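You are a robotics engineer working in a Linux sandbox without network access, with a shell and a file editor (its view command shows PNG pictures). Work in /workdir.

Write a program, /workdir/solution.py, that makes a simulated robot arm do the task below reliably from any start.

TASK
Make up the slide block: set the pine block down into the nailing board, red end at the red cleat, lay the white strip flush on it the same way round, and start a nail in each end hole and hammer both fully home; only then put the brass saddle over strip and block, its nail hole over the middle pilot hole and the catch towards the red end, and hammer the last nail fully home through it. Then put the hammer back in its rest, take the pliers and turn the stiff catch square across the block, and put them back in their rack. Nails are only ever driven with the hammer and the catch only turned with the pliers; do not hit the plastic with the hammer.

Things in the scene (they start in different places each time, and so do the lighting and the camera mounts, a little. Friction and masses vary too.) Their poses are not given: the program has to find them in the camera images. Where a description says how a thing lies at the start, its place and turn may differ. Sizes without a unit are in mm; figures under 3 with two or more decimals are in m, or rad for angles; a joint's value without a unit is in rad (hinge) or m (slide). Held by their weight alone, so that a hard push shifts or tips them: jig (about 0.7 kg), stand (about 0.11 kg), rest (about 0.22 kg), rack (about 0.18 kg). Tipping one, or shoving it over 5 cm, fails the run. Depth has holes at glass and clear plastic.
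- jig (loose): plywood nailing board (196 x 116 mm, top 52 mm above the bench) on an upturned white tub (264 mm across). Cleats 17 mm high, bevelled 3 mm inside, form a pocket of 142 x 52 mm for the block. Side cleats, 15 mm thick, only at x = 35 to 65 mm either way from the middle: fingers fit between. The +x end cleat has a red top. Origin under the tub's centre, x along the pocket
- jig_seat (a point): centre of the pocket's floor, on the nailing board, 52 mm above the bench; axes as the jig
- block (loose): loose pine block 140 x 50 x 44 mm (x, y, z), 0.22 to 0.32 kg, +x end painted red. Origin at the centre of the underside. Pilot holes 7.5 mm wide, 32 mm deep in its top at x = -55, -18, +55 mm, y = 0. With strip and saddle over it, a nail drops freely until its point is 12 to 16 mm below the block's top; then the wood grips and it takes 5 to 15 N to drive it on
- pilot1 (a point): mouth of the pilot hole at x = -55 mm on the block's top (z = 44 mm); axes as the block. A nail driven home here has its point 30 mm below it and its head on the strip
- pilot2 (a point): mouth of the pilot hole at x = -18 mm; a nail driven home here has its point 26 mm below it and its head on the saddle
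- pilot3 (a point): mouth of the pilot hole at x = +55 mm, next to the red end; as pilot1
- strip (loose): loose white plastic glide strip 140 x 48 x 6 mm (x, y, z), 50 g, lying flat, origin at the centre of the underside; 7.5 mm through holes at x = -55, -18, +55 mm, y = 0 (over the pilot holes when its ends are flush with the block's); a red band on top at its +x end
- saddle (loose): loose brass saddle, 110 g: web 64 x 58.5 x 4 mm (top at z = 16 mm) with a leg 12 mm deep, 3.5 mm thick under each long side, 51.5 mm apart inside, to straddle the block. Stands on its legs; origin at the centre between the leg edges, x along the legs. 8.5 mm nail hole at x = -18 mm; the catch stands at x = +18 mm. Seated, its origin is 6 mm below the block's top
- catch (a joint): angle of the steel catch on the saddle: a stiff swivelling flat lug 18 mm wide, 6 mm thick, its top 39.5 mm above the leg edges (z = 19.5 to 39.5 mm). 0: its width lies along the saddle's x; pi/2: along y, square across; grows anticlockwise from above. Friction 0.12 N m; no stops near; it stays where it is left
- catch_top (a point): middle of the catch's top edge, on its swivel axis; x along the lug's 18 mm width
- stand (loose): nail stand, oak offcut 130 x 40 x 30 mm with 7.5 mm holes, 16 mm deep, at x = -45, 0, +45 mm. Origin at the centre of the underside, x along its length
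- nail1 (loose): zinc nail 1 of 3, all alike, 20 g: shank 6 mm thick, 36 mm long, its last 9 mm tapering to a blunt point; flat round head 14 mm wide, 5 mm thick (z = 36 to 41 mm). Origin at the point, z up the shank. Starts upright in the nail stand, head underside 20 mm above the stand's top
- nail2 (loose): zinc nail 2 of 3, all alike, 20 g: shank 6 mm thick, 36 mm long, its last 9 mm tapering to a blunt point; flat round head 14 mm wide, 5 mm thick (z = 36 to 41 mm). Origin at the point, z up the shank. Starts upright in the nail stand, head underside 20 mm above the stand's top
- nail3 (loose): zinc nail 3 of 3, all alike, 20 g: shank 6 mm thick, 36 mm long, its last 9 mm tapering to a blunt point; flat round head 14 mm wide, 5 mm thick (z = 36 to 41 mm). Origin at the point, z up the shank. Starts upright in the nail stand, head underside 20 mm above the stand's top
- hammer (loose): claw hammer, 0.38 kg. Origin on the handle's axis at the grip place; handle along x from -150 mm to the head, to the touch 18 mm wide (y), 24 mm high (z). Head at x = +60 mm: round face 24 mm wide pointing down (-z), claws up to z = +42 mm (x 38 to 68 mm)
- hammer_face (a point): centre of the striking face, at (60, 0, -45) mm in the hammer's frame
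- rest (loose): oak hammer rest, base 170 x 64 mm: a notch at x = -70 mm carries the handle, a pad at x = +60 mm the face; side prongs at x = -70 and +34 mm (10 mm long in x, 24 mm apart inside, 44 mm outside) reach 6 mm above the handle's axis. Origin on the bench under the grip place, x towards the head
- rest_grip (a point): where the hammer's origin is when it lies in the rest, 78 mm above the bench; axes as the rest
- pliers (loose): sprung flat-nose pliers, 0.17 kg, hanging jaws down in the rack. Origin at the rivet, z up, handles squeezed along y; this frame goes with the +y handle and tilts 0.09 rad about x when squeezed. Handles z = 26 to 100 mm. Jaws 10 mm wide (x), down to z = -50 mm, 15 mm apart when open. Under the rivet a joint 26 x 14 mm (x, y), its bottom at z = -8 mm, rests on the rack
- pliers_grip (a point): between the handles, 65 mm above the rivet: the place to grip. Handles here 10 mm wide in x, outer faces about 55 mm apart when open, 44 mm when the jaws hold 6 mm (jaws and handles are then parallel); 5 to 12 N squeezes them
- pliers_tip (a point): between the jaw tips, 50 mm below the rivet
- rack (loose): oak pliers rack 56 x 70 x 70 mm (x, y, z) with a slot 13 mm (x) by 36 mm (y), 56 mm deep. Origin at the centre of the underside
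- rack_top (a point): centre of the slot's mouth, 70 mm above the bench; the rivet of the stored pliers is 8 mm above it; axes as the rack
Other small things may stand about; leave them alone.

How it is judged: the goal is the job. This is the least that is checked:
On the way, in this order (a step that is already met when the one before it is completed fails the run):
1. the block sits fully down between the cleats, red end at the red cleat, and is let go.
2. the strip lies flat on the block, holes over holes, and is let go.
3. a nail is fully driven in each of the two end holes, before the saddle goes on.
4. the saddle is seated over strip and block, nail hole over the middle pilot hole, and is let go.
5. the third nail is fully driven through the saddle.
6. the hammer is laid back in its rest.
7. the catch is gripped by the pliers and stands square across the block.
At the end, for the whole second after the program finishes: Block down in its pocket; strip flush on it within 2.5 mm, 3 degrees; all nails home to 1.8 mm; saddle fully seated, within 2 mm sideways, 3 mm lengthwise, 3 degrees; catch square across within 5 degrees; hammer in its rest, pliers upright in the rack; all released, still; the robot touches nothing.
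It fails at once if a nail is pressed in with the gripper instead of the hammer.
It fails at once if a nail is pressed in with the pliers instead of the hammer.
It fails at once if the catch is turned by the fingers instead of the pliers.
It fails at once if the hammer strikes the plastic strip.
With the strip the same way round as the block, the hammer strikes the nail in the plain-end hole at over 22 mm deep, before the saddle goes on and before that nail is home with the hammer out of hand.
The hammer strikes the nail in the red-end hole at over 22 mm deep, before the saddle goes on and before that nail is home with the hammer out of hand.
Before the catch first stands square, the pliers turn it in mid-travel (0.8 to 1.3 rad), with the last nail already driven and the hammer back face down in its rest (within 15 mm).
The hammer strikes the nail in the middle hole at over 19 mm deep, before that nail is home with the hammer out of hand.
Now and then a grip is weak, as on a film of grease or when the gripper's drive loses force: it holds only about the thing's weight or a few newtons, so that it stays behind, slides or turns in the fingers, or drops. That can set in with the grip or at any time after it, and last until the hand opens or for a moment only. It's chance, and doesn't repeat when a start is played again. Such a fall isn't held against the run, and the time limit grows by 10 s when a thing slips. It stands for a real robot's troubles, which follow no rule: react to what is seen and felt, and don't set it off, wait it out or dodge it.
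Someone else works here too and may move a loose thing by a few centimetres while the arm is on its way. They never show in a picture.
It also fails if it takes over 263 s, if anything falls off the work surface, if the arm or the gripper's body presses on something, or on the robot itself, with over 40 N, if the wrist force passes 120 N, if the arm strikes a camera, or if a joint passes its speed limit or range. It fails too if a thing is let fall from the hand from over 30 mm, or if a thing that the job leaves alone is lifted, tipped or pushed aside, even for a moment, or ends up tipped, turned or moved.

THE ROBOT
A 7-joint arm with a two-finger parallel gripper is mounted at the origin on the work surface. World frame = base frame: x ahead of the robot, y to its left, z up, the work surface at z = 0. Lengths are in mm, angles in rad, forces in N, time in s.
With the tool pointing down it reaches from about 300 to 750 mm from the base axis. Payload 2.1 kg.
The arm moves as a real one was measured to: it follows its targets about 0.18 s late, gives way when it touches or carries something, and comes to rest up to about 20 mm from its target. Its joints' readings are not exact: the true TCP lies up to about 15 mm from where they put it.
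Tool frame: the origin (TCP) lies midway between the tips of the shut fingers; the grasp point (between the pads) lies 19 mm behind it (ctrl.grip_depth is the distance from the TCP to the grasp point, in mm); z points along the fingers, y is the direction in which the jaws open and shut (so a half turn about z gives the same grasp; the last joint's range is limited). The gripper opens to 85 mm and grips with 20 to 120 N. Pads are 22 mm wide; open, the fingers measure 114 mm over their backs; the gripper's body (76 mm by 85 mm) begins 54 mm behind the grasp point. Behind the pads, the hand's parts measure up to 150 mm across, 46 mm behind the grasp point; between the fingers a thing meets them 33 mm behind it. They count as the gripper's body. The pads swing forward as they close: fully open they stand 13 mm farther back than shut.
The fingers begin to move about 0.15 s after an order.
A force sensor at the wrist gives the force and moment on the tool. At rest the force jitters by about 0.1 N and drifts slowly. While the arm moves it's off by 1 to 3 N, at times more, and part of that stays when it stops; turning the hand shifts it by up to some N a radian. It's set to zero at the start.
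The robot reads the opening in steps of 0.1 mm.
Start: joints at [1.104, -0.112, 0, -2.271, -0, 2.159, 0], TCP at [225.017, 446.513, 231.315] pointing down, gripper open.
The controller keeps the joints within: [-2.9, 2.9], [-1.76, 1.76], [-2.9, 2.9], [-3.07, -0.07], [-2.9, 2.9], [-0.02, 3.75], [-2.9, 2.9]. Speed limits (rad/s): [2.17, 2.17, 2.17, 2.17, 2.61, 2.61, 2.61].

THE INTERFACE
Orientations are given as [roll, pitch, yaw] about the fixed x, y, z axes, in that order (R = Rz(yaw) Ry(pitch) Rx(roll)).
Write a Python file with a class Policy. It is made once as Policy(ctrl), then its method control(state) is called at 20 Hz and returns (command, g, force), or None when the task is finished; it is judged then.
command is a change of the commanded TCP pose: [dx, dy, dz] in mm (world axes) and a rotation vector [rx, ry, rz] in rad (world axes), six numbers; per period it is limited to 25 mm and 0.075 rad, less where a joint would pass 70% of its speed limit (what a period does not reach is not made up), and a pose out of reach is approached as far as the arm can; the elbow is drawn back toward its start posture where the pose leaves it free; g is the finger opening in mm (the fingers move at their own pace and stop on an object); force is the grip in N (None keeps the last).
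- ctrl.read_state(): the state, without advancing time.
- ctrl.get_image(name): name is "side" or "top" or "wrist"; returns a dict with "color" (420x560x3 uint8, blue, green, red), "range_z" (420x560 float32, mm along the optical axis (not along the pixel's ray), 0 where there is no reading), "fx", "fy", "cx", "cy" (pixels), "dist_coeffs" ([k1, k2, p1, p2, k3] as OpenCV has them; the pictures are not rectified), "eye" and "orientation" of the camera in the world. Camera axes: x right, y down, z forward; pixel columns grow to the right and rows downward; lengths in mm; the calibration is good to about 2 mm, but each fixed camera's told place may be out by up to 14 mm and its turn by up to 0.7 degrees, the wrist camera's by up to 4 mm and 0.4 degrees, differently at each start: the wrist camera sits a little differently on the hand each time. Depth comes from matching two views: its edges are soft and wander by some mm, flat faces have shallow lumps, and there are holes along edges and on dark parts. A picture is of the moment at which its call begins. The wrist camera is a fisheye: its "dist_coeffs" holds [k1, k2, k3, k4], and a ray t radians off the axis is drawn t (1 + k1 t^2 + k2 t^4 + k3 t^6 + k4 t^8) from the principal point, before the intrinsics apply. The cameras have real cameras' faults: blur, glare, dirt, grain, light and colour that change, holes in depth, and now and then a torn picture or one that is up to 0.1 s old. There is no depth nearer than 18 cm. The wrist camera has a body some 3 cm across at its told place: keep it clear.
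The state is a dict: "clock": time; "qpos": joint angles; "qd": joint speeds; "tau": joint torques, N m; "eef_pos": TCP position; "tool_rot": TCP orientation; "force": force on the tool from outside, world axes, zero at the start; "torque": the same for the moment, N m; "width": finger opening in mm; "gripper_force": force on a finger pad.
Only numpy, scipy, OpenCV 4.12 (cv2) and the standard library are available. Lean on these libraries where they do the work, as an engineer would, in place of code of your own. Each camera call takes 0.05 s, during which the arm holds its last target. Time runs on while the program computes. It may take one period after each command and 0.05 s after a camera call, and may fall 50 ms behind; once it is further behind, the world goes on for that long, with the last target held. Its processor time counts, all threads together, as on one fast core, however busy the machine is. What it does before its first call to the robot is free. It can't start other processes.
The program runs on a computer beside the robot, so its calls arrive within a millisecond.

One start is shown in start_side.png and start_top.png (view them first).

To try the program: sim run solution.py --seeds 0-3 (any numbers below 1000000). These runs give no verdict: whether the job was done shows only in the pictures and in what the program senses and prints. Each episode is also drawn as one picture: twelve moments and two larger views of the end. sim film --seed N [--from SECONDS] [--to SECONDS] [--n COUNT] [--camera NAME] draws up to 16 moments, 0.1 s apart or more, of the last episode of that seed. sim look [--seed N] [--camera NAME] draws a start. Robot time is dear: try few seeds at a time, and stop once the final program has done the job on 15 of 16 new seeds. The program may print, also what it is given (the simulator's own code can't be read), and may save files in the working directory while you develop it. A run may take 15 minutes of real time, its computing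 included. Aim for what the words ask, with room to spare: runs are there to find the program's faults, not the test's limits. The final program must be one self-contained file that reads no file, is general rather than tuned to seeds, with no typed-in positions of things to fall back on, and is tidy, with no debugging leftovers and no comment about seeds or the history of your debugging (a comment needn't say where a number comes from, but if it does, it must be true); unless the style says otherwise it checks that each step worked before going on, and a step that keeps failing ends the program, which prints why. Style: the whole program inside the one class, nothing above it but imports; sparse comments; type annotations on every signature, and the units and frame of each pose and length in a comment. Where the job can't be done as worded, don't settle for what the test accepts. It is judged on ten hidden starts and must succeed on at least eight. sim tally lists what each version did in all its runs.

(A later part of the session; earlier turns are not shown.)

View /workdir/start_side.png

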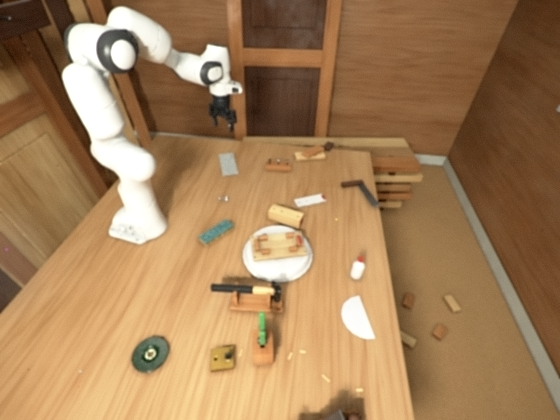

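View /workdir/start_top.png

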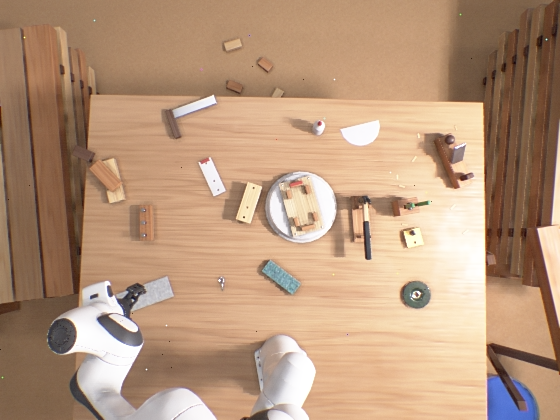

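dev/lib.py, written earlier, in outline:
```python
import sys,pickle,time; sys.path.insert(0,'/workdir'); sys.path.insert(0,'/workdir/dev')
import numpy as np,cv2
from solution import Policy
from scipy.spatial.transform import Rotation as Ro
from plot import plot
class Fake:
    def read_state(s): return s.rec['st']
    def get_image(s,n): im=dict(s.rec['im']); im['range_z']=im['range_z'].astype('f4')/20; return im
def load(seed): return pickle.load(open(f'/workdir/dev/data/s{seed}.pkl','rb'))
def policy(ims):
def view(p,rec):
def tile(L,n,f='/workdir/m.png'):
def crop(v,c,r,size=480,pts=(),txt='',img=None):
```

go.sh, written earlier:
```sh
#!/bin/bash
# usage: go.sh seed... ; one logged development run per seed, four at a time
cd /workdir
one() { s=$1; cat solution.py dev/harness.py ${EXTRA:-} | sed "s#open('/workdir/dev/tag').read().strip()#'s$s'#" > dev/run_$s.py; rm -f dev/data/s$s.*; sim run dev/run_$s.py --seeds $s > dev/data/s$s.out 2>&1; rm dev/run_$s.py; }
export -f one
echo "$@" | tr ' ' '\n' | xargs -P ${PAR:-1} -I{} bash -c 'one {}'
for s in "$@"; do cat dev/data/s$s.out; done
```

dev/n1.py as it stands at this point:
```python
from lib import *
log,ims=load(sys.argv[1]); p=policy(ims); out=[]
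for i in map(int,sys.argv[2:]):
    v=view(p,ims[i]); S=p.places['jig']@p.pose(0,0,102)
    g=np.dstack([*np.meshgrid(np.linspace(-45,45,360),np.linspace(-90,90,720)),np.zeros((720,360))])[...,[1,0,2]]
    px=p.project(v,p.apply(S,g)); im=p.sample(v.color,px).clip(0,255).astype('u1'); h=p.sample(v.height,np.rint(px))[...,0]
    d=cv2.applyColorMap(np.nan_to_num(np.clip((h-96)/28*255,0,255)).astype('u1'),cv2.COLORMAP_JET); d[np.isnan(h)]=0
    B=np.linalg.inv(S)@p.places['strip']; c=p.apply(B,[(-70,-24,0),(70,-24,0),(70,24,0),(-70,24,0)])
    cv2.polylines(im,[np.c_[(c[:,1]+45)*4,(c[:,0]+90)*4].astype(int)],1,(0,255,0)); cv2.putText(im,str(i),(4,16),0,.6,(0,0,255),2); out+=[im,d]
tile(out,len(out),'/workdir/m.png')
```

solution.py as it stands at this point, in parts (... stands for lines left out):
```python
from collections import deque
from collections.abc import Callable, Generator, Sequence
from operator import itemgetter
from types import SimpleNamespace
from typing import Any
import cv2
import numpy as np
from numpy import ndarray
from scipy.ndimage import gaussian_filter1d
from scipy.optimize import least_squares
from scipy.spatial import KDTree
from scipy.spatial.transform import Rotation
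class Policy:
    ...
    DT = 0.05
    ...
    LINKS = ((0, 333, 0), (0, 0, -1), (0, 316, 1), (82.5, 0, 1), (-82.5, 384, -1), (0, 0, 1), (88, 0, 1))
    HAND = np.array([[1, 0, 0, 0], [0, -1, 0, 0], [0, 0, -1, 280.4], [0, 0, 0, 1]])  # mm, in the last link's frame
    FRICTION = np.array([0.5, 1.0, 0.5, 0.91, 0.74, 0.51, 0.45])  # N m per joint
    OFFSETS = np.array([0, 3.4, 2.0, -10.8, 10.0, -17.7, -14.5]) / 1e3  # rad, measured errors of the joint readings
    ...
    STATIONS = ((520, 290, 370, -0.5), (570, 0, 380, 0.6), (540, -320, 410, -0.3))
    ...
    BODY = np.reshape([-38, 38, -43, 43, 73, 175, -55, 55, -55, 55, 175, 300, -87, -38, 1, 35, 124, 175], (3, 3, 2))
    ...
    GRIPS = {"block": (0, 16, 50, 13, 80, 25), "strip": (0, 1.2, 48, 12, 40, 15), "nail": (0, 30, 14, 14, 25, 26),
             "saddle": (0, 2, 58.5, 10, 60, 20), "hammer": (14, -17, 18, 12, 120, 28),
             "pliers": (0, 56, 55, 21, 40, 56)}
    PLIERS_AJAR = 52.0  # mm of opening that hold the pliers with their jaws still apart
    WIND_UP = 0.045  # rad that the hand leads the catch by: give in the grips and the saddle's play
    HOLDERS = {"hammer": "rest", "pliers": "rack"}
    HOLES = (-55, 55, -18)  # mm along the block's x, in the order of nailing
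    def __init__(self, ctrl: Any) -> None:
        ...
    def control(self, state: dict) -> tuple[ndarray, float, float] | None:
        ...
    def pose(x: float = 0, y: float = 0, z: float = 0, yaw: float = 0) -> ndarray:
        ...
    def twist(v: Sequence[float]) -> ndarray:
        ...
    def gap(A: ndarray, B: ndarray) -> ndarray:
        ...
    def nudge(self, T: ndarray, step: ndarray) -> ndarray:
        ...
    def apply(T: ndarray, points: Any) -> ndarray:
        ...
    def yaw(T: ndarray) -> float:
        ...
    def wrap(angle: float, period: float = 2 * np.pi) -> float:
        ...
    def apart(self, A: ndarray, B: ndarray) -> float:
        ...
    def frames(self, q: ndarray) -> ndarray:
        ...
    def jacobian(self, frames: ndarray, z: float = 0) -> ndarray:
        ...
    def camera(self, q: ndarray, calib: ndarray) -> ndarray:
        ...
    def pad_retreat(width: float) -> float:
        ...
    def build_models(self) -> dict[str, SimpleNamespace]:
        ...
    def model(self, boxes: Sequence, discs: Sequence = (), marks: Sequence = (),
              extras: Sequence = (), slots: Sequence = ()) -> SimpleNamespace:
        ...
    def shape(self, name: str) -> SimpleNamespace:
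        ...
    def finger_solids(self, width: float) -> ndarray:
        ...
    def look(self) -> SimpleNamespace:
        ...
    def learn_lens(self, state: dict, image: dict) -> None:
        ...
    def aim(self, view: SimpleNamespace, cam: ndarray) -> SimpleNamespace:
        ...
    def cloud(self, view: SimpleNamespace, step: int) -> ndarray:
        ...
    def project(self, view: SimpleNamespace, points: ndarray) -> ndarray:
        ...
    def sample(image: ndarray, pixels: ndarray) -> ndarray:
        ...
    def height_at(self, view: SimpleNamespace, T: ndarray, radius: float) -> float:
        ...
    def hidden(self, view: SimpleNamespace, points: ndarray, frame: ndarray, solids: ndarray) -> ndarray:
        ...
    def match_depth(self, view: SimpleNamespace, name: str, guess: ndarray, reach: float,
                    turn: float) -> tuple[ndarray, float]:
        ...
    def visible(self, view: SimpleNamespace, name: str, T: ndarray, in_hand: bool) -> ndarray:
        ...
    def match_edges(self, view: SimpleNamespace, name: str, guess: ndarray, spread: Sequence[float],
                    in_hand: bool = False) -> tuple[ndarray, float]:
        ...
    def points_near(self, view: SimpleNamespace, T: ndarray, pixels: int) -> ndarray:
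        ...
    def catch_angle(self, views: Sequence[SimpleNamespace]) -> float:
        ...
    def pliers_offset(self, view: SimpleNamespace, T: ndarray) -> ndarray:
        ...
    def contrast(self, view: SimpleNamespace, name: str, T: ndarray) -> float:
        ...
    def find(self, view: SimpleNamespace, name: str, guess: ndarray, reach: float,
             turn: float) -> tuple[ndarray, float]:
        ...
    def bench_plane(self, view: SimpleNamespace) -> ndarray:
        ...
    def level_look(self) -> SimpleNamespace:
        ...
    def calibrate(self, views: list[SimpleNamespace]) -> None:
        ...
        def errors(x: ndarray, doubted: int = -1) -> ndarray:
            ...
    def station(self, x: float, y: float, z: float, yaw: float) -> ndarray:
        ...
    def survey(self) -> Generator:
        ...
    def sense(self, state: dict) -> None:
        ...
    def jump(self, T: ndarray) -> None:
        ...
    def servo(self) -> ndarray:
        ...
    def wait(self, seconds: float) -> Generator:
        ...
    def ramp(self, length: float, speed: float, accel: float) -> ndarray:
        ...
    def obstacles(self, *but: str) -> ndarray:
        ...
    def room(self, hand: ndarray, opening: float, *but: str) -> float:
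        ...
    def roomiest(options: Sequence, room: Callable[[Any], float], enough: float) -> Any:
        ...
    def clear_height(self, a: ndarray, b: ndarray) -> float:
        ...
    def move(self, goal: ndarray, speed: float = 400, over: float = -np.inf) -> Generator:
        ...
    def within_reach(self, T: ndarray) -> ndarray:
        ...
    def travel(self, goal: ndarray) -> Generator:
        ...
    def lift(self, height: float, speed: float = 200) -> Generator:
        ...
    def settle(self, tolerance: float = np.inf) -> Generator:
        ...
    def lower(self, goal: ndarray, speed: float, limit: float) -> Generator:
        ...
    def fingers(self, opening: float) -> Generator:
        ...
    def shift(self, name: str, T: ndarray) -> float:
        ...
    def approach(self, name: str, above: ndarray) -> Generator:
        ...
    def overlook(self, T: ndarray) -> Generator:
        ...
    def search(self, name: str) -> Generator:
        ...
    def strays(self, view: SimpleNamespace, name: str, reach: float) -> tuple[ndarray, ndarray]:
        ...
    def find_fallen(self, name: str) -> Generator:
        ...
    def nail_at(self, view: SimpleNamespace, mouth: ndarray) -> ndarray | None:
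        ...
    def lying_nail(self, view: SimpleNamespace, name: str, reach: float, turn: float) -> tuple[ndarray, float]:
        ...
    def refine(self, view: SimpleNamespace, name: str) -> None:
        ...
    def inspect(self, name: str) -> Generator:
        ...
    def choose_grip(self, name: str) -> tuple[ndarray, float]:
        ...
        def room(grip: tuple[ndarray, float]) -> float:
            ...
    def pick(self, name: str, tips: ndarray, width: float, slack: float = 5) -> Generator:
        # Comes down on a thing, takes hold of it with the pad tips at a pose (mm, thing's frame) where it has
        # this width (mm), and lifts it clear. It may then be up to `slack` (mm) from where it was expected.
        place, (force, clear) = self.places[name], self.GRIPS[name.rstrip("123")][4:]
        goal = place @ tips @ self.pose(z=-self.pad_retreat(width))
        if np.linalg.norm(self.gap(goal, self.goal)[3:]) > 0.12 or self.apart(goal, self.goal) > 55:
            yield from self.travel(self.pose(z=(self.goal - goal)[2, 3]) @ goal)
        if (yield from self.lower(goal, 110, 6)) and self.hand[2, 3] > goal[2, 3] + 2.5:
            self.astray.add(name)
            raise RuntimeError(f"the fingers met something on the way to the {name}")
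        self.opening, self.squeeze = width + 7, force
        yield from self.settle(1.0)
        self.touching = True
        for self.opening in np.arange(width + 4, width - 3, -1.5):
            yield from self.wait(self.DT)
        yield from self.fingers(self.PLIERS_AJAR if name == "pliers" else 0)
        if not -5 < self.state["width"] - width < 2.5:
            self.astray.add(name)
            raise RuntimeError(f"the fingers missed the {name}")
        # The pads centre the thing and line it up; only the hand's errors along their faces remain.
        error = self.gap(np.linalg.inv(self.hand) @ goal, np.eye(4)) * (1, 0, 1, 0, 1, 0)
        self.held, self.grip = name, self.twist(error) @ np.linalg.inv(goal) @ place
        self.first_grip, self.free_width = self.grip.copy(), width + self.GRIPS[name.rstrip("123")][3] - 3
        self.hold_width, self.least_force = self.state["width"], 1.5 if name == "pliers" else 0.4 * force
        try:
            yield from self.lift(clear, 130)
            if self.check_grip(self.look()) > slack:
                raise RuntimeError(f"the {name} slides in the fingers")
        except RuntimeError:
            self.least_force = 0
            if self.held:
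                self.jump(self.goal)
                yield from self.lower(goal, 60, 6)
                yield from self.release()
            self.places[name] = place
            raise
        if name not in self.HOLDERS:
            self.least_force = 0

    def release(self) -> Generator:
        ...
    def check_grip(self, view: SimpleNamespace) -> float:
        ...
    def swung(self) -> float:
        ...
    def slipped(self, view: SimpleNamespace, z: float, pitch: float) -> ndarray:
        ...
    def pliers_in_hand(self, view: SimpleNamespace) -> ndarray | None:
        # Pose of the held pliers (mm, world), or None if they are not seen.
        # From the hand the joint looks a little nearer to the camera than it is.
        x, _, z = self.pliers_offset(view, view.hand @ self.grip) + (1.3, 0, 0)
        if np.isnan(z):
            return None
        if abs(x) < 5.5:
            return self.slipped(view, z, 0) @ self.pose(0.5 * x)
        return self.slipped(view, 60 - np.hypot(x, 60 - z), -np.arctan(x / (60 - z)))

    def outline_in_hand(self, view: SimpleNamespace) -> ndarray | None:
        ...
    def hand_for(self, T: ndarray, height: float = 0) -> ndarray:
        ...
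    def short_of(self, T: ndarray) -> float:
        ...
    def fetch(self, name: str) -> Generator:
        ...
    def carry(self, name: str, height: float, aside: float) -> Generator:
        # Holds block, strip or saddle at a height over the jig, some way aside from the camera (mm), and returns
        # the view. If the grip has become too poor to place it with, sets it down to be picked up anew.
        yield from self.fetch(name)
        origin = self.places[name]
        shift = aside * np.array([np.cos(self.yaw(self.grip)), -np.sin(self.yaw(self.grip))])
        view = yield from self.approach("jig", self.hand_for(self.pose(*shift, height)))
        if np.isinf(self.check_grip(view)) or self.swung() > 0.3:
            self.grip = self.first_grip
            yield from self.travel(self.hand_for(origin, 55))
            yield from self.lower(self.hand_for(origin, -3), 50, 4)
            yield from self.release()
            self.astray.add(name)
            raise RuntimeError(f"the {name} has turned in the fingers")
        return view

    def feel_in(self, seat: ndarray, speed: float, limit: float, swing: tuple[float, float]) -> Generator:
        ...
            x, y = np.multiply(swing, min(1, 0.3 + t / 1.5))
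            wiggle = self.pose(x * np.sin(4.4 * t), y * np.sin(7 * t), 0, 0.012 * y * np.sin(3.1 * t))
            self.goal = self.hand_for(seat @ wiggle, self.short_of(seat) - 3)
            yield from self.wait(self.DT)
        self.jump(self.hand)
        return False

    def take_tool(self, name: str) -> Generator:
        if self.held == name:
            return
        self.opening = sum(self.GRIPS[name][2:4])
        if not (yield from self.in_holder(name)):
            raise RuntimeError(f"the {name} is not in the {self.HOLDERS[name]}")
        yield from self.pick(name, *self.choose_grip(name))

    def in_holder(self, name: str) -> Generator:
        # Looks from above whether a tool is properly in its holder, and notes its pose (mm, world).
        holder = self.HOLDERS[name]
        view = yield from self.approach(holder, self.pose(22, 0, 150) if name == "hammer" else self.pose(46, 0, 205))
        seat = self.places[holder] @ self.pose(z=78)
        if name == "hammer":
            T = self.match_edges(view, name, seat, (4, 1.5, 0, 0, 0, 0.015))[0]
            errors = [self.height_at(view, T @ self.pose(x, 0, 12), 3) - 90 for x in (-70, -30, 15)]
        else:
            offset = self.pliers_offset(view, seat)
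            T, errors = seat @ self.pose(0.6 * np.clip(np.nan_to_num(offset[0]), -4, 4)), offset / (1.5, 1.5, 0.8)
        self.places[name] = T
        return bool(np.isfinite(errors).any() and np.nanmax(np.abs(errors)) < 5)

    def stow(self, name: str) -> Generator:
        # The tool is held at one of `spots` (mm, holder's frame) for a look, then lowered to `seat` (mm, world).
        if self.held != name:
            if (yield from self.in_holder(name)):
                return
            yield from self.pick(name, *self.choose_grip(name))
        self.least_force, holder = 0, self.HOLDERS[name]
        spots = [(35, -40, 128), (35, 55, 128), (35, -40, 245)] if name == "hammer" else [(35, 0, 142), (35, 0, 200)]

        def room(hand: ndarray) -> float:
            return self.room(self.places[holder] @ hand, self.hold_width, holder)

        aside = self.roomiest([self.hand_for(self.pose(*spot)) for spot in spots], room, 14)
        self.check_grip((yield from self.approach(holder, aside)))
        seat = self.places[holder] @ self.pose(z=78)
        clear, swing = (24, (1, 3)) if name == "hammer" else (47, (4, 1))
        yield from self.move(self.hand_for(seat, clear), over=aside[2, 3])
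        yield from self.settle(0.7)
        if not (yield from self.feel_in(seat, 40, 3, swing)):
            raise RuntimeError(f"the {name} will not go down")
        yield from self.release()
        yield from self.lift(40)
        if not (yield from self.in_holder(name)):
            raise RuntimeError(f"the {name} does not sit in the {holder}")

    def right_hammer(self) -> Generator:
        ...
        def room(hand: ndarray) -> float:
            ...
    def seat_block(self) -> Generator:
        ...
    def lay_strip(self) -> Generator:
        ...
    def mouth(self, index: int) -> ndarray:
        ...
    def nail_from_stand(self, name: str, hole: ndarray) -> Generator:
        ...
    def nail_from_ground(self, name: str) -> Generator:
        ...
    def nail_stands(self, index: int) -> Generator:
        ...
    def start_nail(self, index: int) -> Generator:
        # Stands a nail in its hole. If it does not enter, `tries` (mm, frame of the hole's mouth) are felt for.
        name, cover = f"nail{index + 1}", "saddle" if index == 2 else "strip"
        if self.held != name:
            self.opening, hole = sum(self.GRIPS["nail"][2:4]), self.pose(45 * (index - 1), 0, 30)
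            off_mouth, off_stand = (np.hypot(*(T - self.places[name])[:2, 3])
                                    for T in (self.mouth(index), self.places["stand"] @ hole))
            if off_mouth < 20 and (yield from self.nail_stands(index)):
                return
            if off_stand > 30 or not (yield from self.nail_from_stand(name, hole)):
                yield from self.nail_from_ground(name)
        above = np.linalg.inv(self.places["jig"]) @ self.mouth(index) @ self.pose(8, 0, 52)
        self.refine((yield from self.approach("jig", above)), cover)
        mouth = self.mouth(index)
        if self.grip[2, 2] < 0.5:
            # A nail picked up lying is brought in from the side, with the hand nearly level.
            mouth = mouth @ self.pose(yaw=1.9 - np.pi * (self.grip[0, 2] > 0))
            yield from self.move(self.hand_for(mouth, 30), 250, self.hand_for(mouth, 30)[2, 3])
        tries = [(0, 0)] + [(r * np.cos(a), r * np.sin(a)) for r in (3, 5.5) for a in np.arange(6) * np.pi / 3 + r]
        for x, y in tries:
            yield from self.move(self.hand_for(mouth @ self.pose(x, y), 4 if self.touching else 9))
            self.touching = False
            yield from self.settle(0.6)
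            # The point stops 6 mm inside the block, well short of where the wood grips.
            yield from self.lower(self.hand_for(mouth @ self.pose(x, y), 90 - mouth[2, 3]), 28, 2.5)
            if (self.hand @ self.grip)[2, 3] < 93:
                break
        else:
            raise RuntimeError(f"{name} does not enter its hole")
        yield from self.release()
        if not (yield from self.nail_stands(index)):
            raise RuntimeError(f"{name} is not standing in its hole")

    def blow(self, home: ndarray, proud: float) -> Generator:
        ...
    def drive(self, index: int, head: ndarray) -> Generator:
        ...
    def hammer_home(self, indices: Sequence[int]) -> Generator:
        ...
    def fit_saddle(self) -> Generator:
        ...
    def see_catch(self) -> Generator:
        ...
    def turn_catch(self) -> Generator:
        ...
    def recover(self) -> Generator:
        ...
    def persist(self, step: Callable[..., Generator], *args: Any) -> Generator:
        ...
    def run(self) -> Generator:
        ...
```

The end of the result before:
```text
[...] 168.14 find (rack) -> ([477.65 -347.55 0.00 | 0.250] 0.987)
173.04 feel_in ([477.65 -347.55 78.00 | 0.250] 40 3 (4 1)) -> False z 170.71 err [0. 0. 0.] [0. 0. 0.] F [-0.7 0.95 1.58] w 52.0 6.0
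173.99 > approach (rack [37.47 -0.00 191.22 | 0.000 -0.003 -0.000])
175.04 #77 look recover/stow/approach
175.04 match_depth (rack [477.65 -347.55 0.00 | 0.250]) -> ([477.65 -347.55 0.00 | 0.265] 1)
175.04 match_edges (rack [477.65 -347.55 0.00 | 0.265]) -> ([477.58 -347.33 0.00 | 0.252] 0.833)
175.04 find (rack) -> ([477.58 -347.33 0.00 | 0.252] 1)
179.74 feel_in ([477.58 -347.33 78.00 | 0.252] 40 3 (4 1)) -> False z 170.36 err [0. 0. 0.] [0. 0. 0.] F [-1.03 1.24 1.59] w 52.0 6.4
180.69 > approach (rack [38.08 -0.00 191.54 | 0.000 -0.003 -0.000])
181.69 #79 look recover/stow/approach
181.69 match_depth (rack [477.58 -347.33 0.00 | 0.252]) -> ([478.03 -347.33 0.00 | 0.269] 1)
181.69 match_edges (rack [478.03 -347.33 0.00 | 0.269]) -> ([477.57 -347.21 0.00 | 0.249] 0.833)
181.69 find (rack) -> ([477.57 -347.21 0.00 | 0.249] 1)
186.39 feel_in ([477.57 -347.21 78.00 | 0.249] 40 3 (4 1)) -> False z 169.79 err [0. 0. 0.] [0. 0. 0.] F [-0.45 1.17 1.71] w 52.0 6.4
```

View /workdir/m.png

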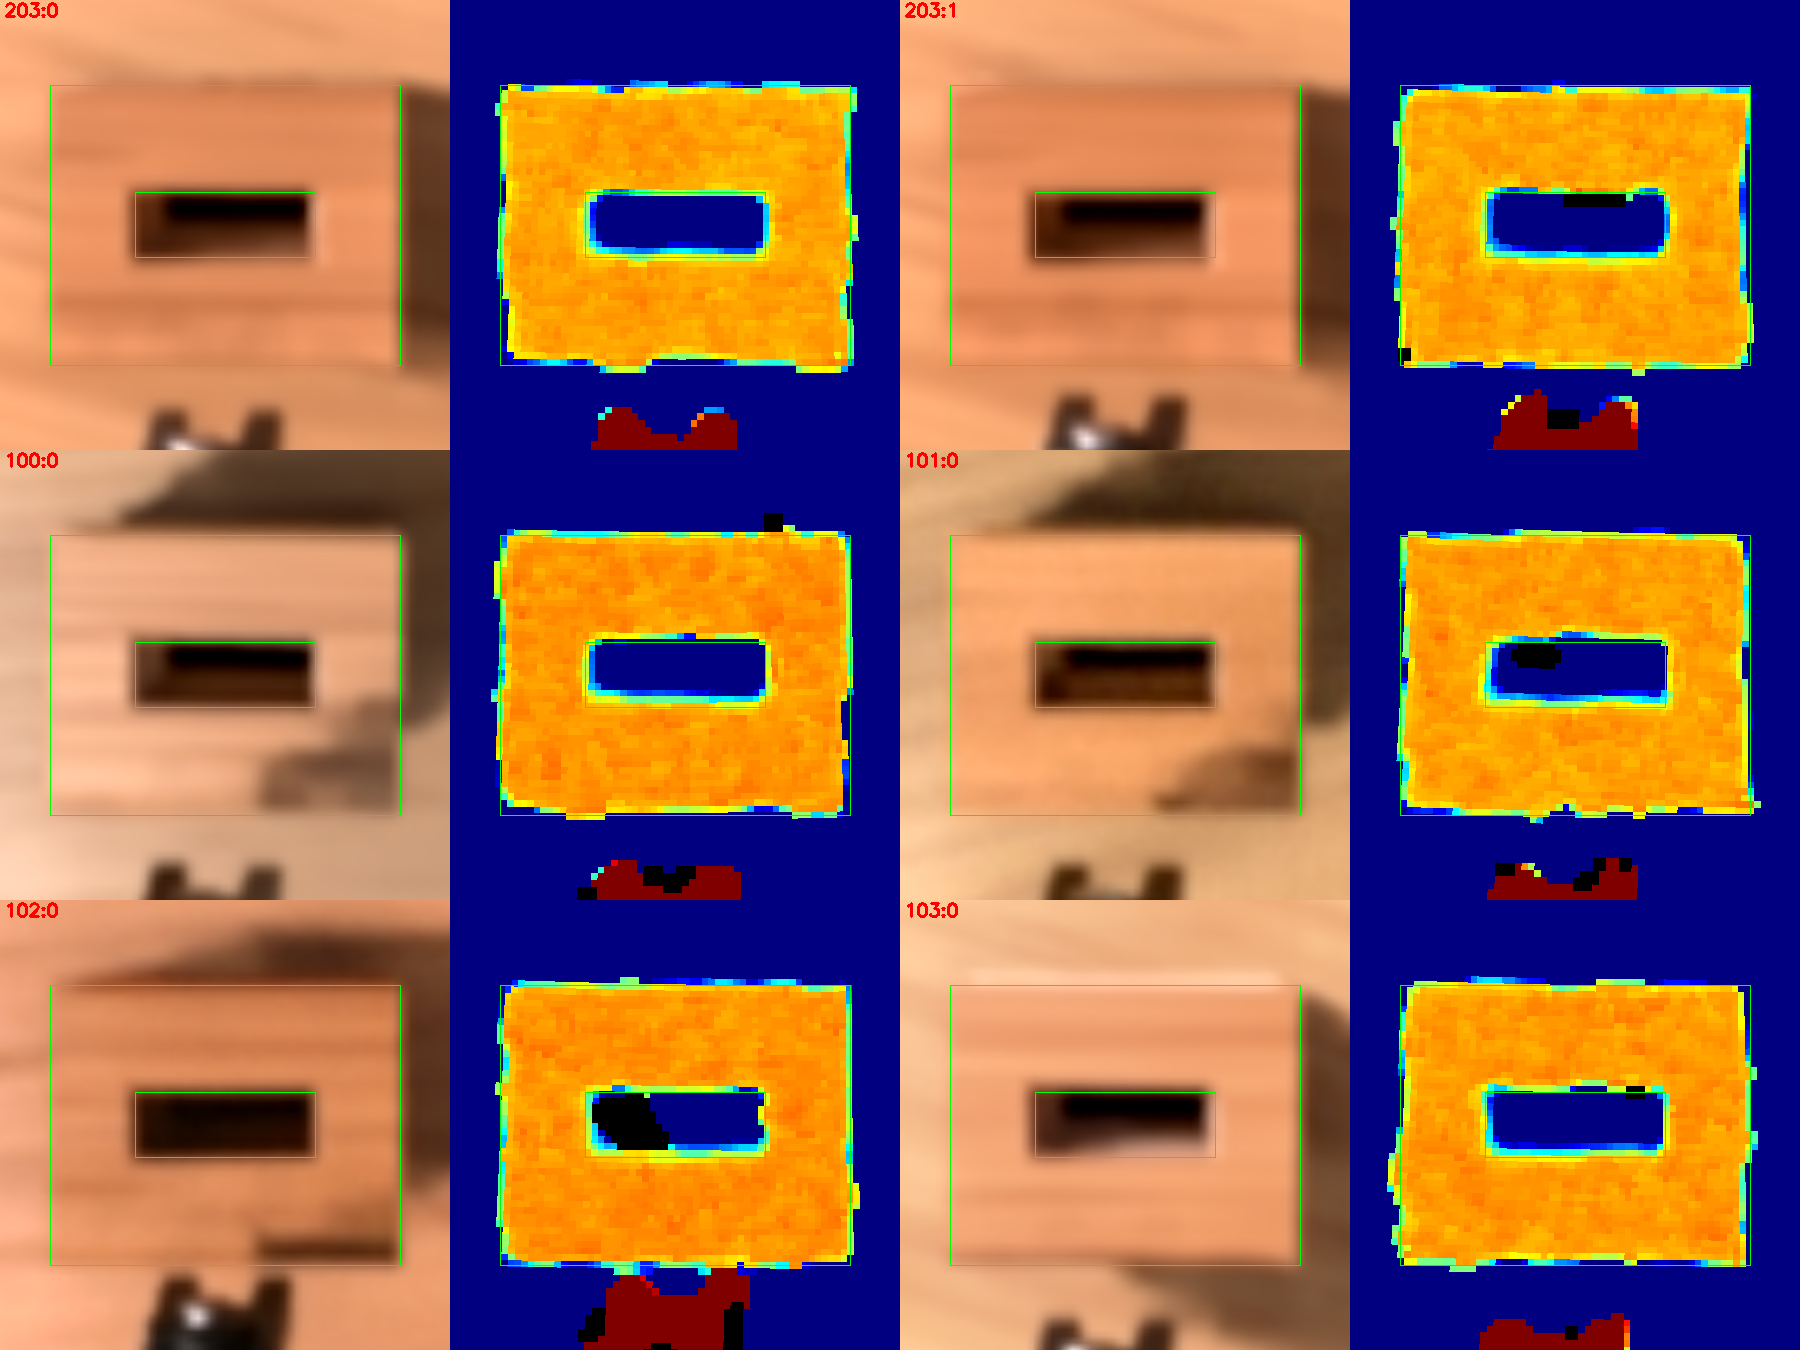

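```bash
cd /workdir && cat > dev/r2.py <<'E'
from lib import *
out=[]
for s in sys.argv[1:]:
    log,ims=load(s); p=policy(ims)
    R=[r for r in ims if r['held']=='pliers' and not r['tag'].endswith(('refine','see_catch'))][:6]
    row=[]
    for r in R:
        v=view(p,r); p.check_grip(v); S=v.hand@p.grip@p.pose(0,0,-50)
        g=np.dstack([*np.meshgrid(np.linspace(-20,20,280),np.linspace(-20,20,280)),np.zeros((280,280))])[...,[1,0,2]]
        im=p.sample(v.color,p.project(v,p.apply(S,g))).clip(0,255).astype('u1')
        cv2.line(im,(0,105),(280,105),(0,255,0)); cv2.line(im,(140,0),(140,280),(0,255,0))
        cv2.putText(im,s+' '+r['tag'][-22:],(4,16),0,.5,(0,0,255),1); cv2.putText(im,'%.1f %.1f'%(p.grip[0,3],p.grip[2,3]),(4,36),0,.5,(0,0,255),1); row.append(im)
    out+=row+[row[0]*0]*(6-len(row))
tile(out,6,'/workdir/m.png')
E
python3 dev/r2.py 203 100 101 102 103 12
```

View /workdir/m.png

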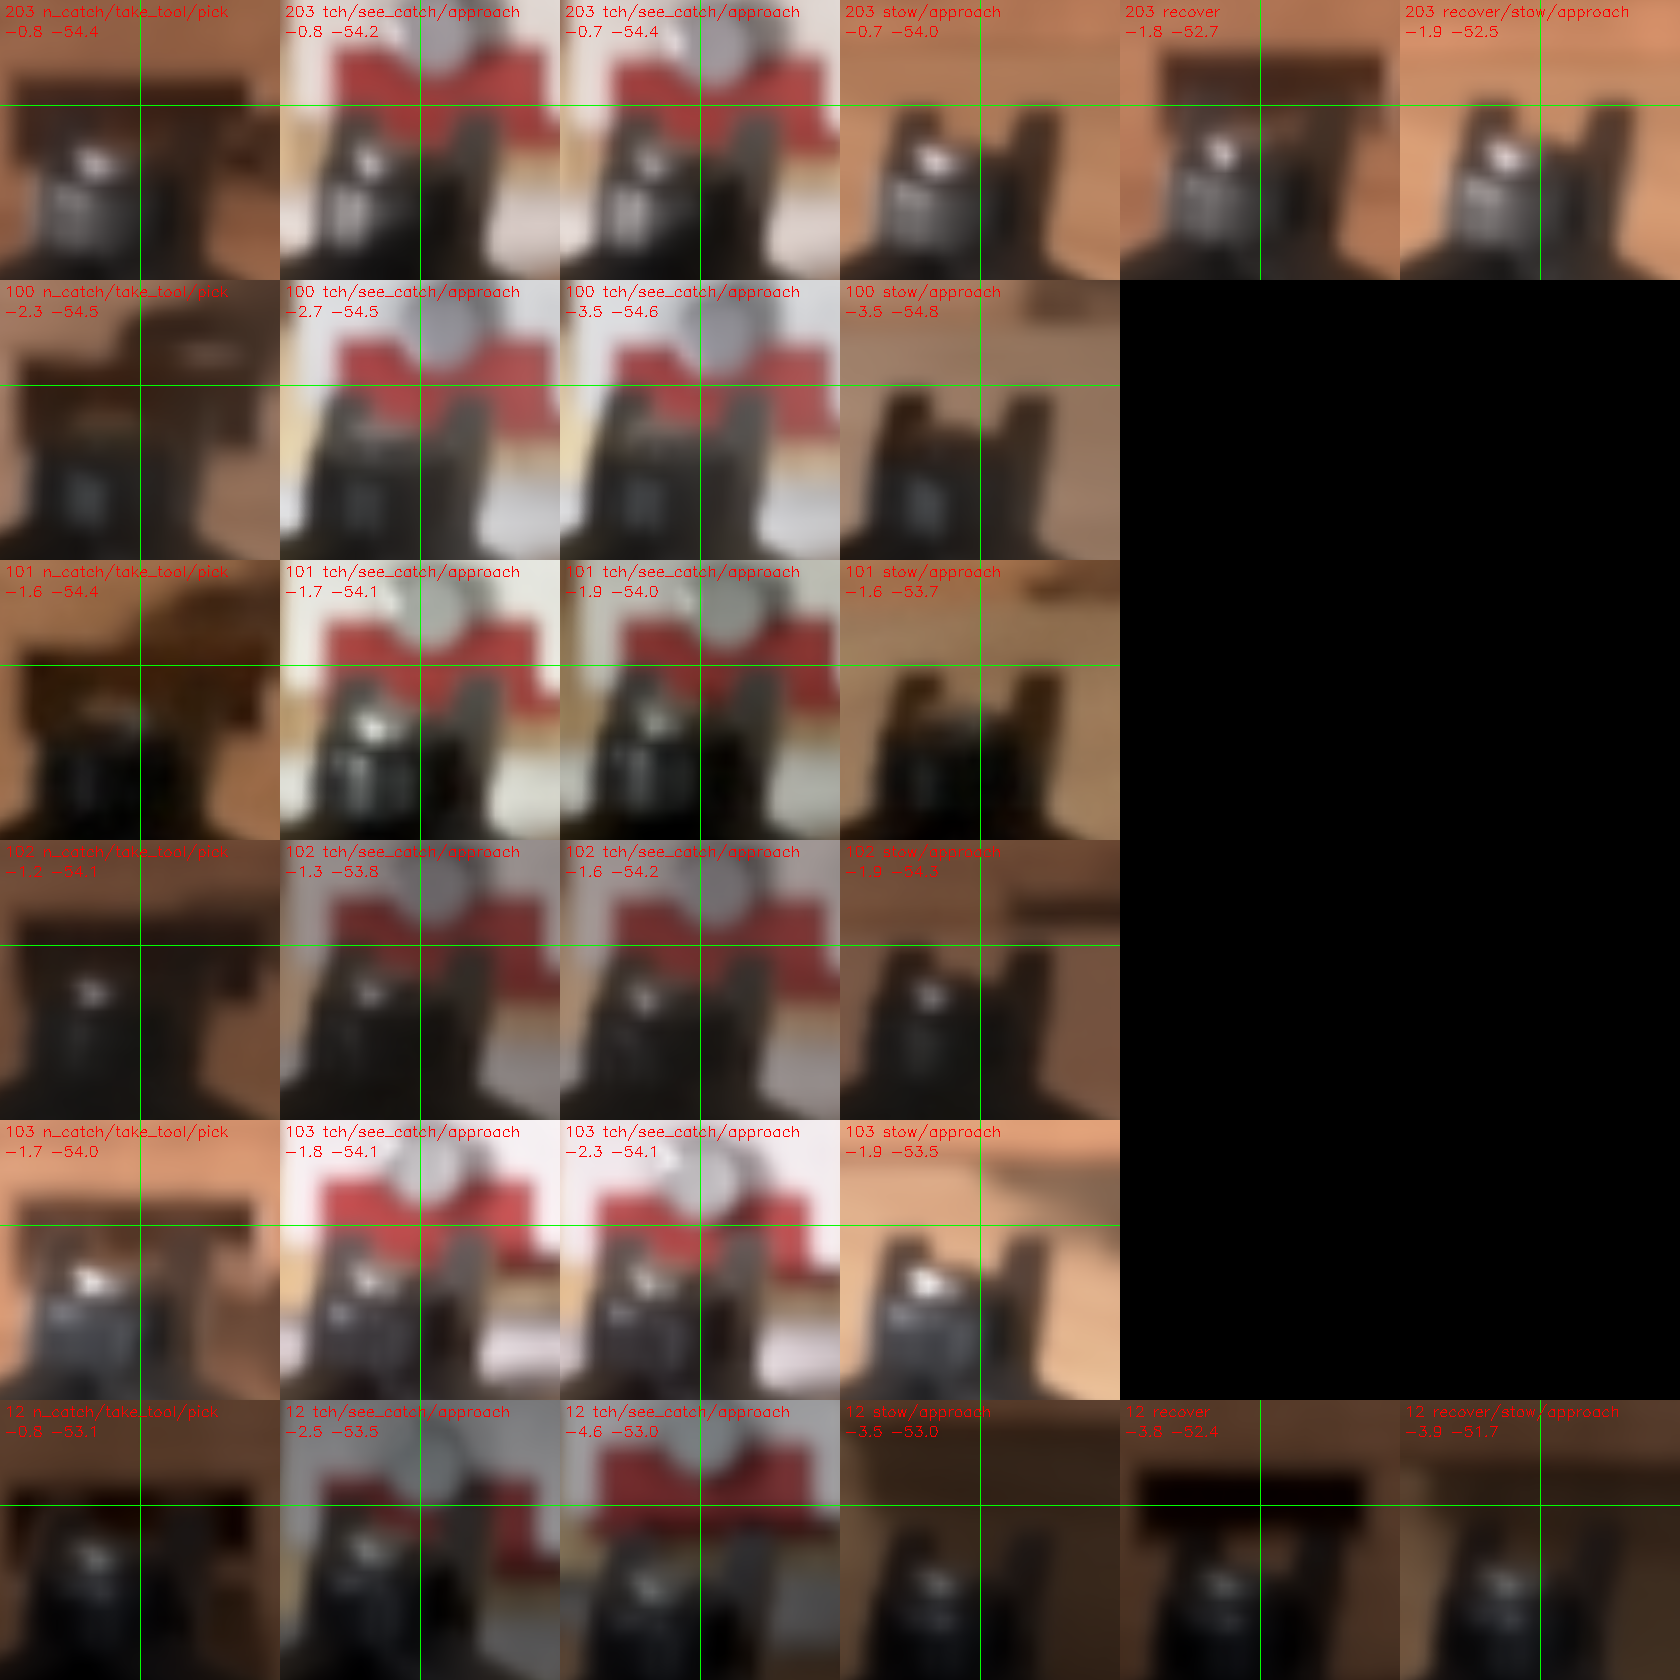

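```bash
cd /workdir && for s in 203 100 101 102 103 12 21 31 37 9 7; do echo "== $s"; grep -B1 "  feel_in" dev/data/s$s.txt | grep -v "^--" | sed 's/(\[.*\] / /; s/ -\?0.000 -\?0.000//g; s/  */ /g' | cut -c1-120 | awk '/lower/{t=$1; print; next} /feel_in/{ if ($1!=t) print "      wiggled until", $0}' | head -8; done
```

```text
== 203
 24.69 lower w 48.9 83.6
 88.64 lower w 16.1 119.7
102.49 lower w 57.0 65.3
133.69 lower w 16.1 120.3
156.39 lower w 52.0 5.9
      wiggled until 159.39 feel_in w 52.0 5.5
163.14 lower w 52.0 5.9
      wiggled until 166.14 feel_in w 52.0 5.8
== 100
 19.32 lower w 48.9 83.5
 81.96 lower w 16.1 118.9
 94.51 lower w 57.0 64.2
129.01 lower w 16.1 120.5
154.16 lower w 52.0 5.9
== 101
 19.40 lower w 48.9 84.1
 79.55 lower w 16.1 121.4
 93.80 lower w 57.0 66.1
137.05 lower w 15.9 123.9
161.70 lower w 52.0 5.8
== 102
 19.24 lower w 48.9 83.6
 78.89 lower w 15.7 123.6
 91.34 lower w 57.0 64.3
122.99 lower w 16.1 118.7
147.64 lower w 52.0 6.3
== 103
 19.06 lower w 48.9 83.2
 84.14 lower w 15.9 123.8
 96.54 lower w 57.0 66.2
127.83 lower w 16.1 118.7
151.58 lower w 52.0 6.4
== 12
 18.95 lower w 48.8 83.5
 82.15 lower w 16.1 118.9
 95.00 lower w 57.0 64.4
127.65 lower w 16.1 122.5
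155.15 lower w 52.0 6.3
      wiggled until 158.15 feel_in w 52.0 5.6
163.00 lower w 52.0 6.5
      wiggled until 164.00 feel_in w 52.0 5.1
== 21
 24.43 lower w 48.9 84.1
 85.38 lower w 16.1 119.2
 98.33 lower w 57.0 64.3
131.07 lower w 16.1 119.6
155.22 lower w 52.0 5.7
== 31
 19.74 lower w 48.9 85.2
 77.24 lower w 16.1 119.9
 94.69 lower w 57.0 65.9
132.04 lower w 16.1 118.4
156.79 lower w 52.0 5.8
== 37
 18.45 lower w 48.9 84.0
      wiggled until  18.70 feel_in w 48.9 82.9
 78.05 lower w 16.1 120.2
 89.95 lower w 57.0 64.9
121.85 lower w 16.1 119.3
146.10 lower w 52.0 6.2
== 9
 19.67 lower w 48.8 83.2
 80.62 lower w 16.1 120.2
 93.02 lower w 57.0 64.4
126.27 lower w 16.1 118.5
156.42 lower w 52.0 5.8
== 7
 19.02 lower w 48.9 83.3
 83.27 lower w 16.1 122.0
 97.72 lower w 57.0 64.5
131.27 lower w 16.1 120.4
155.37 lower w 52.0 6.2
```

```bash
cd /workdir && python3 - <<'E'
s=open('solution.py').read()
def rep(a,b):
    global s
    assert s.count(a)==1,(s.count(a),a)
    s=s.replace(a,b)
rep('''        # From the hand the joint looks a little nearer to the camera than it is.
        x, _, z = self.pliers_offset(view, view.hand @ self.grip) + (1.3, 0, 0)
''','''        x, _, z = self.pliers_offset(view, view.hand @ self.grip)
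''')
rep('''    def take_tool(self, name: str) -> Generator:
''','''    def peck(self, mouth: ndarray, depth: float, tries: Sequence[tuple[float, float]]) -> Generator:
        # Lowers the load from just over a pose (mm, world) to a depth (mm) under it. If it lands on the rim, lifts
        # it and goes on to the next of `tries` (mm, that pose's x and y). Returns the one that went in.
        for x, y in tries:
            spot = mouth @ self.pose(x, y)
            yield from self.move(self.hand_for(spot, 7))
            yield from self.settle(0.6)
            yield from self.lower(self.hand_for(spot, -depth), 28, 2.5)
            if self.short_of(spot) < 3 - depth:
                return x, y
            yield from self.lift(7)
        raise RuntimeError(f"the {self.held} will not go in")

    def take_tool(self, name: str) -> Generator:
''')
rep('''        clear, swing = (24, (1, 3)) if name == "hammer" else (47, (4, 1))
        yield from self.move(self.hand_for(seat, clear), over=aside[2, 3])
        yield from self.settle(0.7)
        if not (yield from self.feel_in(seat, 40, 3, swing)):
''','''        if name == "hammer":
            yield from self.move(self.hand_for(seat, 24), over=aside[2, 3])
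            yield from self.settle(0.7)
        else:
            yield from self.move(self.hand_for(seat, 52), over=aside[2, 3])
            tries = [(x, 0) for x in (0, 2.2, -2.2, 4.4, -4.4)]
            seat = seat @ self.pose(*(yield from self.peck(seat @ self.pose(z=42), 14, tries)))
        if not (yield from self.feel_in(seat, 35, 3, (1, 3))):
''')
a=s.index("        tries = [(0, 0)] + [(r * np.cos(a)"); b=s.index("        yield from self.release()\n        if not (yield from self.nail_stands(index)):\n            raise RuntimeError(f\"{name} is not standing")
s=s[:a]+'''        tries = [(0, 0)] + [(r * np.cos(a), r * np.sin(a)) for r in (3, 5.5) for a in np.arange(6) * np.pi / 3 + r]
        # The point stops 6 mm inside the block, well short of where the wood grips.
        yield from self.peck(mouth, mouth[2, 3] - 90, tries)
'''+s[b:]
rep("        # Stands a nail in its hole. If it does not enter, `tries` (mm, frame of the hole's mouth) are felt for.\n","        # Stands a nail in its hole, after a look from `above` (mm, jig's frame).\n")
open('solution.py','w').write(s)
E
sed -n '/def stow/,/def right_hammer/p;/def start_nail/,/def blow/p' solution.py
cat > dev/short.py <<'E'
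def _run(self):
    yield from self.persist(self.survey)
    for bias in (0, 2.6, -2.6, 4.5):
        yield from self.persist(self.take_tool, "pliers")
        self._bias = bias
        yield from self.persist(self.stow, "pliers")
Policy.run=_run
_peck=Policy.peck
def _p2(self, mouth, depth, tries):
    x,y = yield from _peck(self, mouth @ self.pose(self._bias), depth, tries)
    print('bias', self._bias, 'went in at', x)
    return x+self._bias, y
Policy.peck=_p2
E
EXTRA=dev/short.py PAR=2 dev/go.sh 203 204
```

```text
    def stow(self, name: str) -> Generator:
        # The tool is held at one of `spots` (mm, holder's frame) for a look, then lowered to `seat` (mm, world).
        if self.held != name:
            if (yield from self.in_holder(name)):
                return
            yield from self.pick(name, *self.choose_grip(name))
        self.least_force, holder = 0, self.HOLDERS[name]
        spots = [(35, -40, 128), (35, 55, 128), (35, -40, 245)] if name == "hammer" else [(35, 0, 142), (35, 0, 200)]

        def room(hand: ndarray) -> float:
            return self.room(self.places[holder] @ hand, self.hold_width, holder)

        aside = self.roomiest([self.hand_for(self.pose(*spot)) for spot in spots], room, 14)
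        self.check_grip((yield from self.approach(holder, aside)))
        seat = self.places[holder] @ self.pose(z=78)
        if name == "hammer":
            yield from self.move(self.hand_for(seat, 24), over=aside[2, 3])
            yield from self.settle(0.7)
        else:
            yield from self.move(self.hand_for(seat, 52), over=aside[2, 3])
            tries = [(x, 0) for x in (0, 2.2, -2.2, 4.4, -4.4)]
            seat = seat @ self.pose(*(yield from self.peck(seat @ self.pose(z=42), 14, tries)))
        if not (yield from self.feel_in(seat, 35, 3, (1, 3))):
            raise RuntimeError(f"the {name} will not go down")
        yield from self.release()
        yield from self.lift(40)
        if not (yield from self.in_holder(name)):
            raise RuntimeError(f"the {name} does not sit in the {holder}")

    def right_hammer(self) -> Generator:
    def start_nail(self, index: int) -> Generator:
        # Stands a nail in its hole, after a look from `above` (mm, jig's frame).
        name, cover = f"nail{index + 1}", "saddle" if index == 2 else "strip"
        if self.held != name:
            self.opening, hole = sum(self.GRIPS["nail"][2:4]), self.pose(45 * (index - 1), 0, 30)
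            off_mouth, off_stand = (np.hypot(*(T - self.places[name])[:2, 3])
                                    for T in (self.mouth(index), self.places["stand"] @ hole))
            if off_mouth < 20 and (yield from self.nail_stands(index)):
                return
            if off_stand > 30 or not (yield from self.nail_from_stand(name, hole)):
                yield from self.nail_from_ground(name)
        above = np.linalg.inv(self.places["jig"]) @ self.mouth(index) @ self.pose(8, 0, 52)
        self.refine((yield from self.approach("jig", above)), cover)
        mouth = self.mouth(index)
        if self.grip[2, 2] < 0.5:
            # A nail picked up lying is brought in from the side, with the hand nearly level.
            mouth = mouth @ self.pose(yaw=1.9 - np.pi * (self.grip[0, 2] > 0))
            yield from self.move(self.hand_for(mouth, 30), 250, self.hand_for(mouth, 30)[2, 3])
        tries = [(0, 0)] + [(r * np.cos(a), r * np.sin(a)) for r in (3, 5.5) for a in np.arange(6) * np.pi / 3 + r]
        # The point stops 6 mm inside the block, well short of where the wood grips.
        yield from self.peck(mouth, mouth[2, 3] - 90, tries)
        yield from self.release()
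        if not (yield from self.nail_stands(index)):
            raise RuntimeError(f"{name} is not standing in its hole")

    def blow(self, home: ndarray, proud: float) -> Generator:
seed 203: ran (69.26 s, 0.56 s of it while the program computed)
  peaks (forces smoothed over 0.04 s; joint_speed as a share of its limit): {'wrist_N': 6.1, 'joint_speed': 0.52}
  printed:
    bias 0 went in at 0
    bias 2.6 went in at -2.2
    bias -2.6 went in at 2.2
    bias 4.5 went in at -4.4
seed 203 drawn, picture: /workdir/pics/film_48_203.png
1 run
seed 204: ran (105.17 s, 0.57 s of it while the program computed)
  peaks (forces smoothed over 0.04 s; joint_speed as a share of its limit): {'wrist_N': 5.35, 'joint_speed': 0.52}
  printed:
    bias 0 went in at 0
    bias 2.6 went in at -2.2
    bias -2.6 went in at 2.2
    stow, try 1: the pliers will not go in
    stow, try 2: the pliers will not go in
    stow, try 3: the pliers will not go in
    stow, try 4: the pliers will not go in
    stow, try 5: the pliers will not go in
    Stopped: stow keeps failing: the pliers will not go in
seed 204 drawn, picture: /workdir/pics/film_47_204.png
1 run
```

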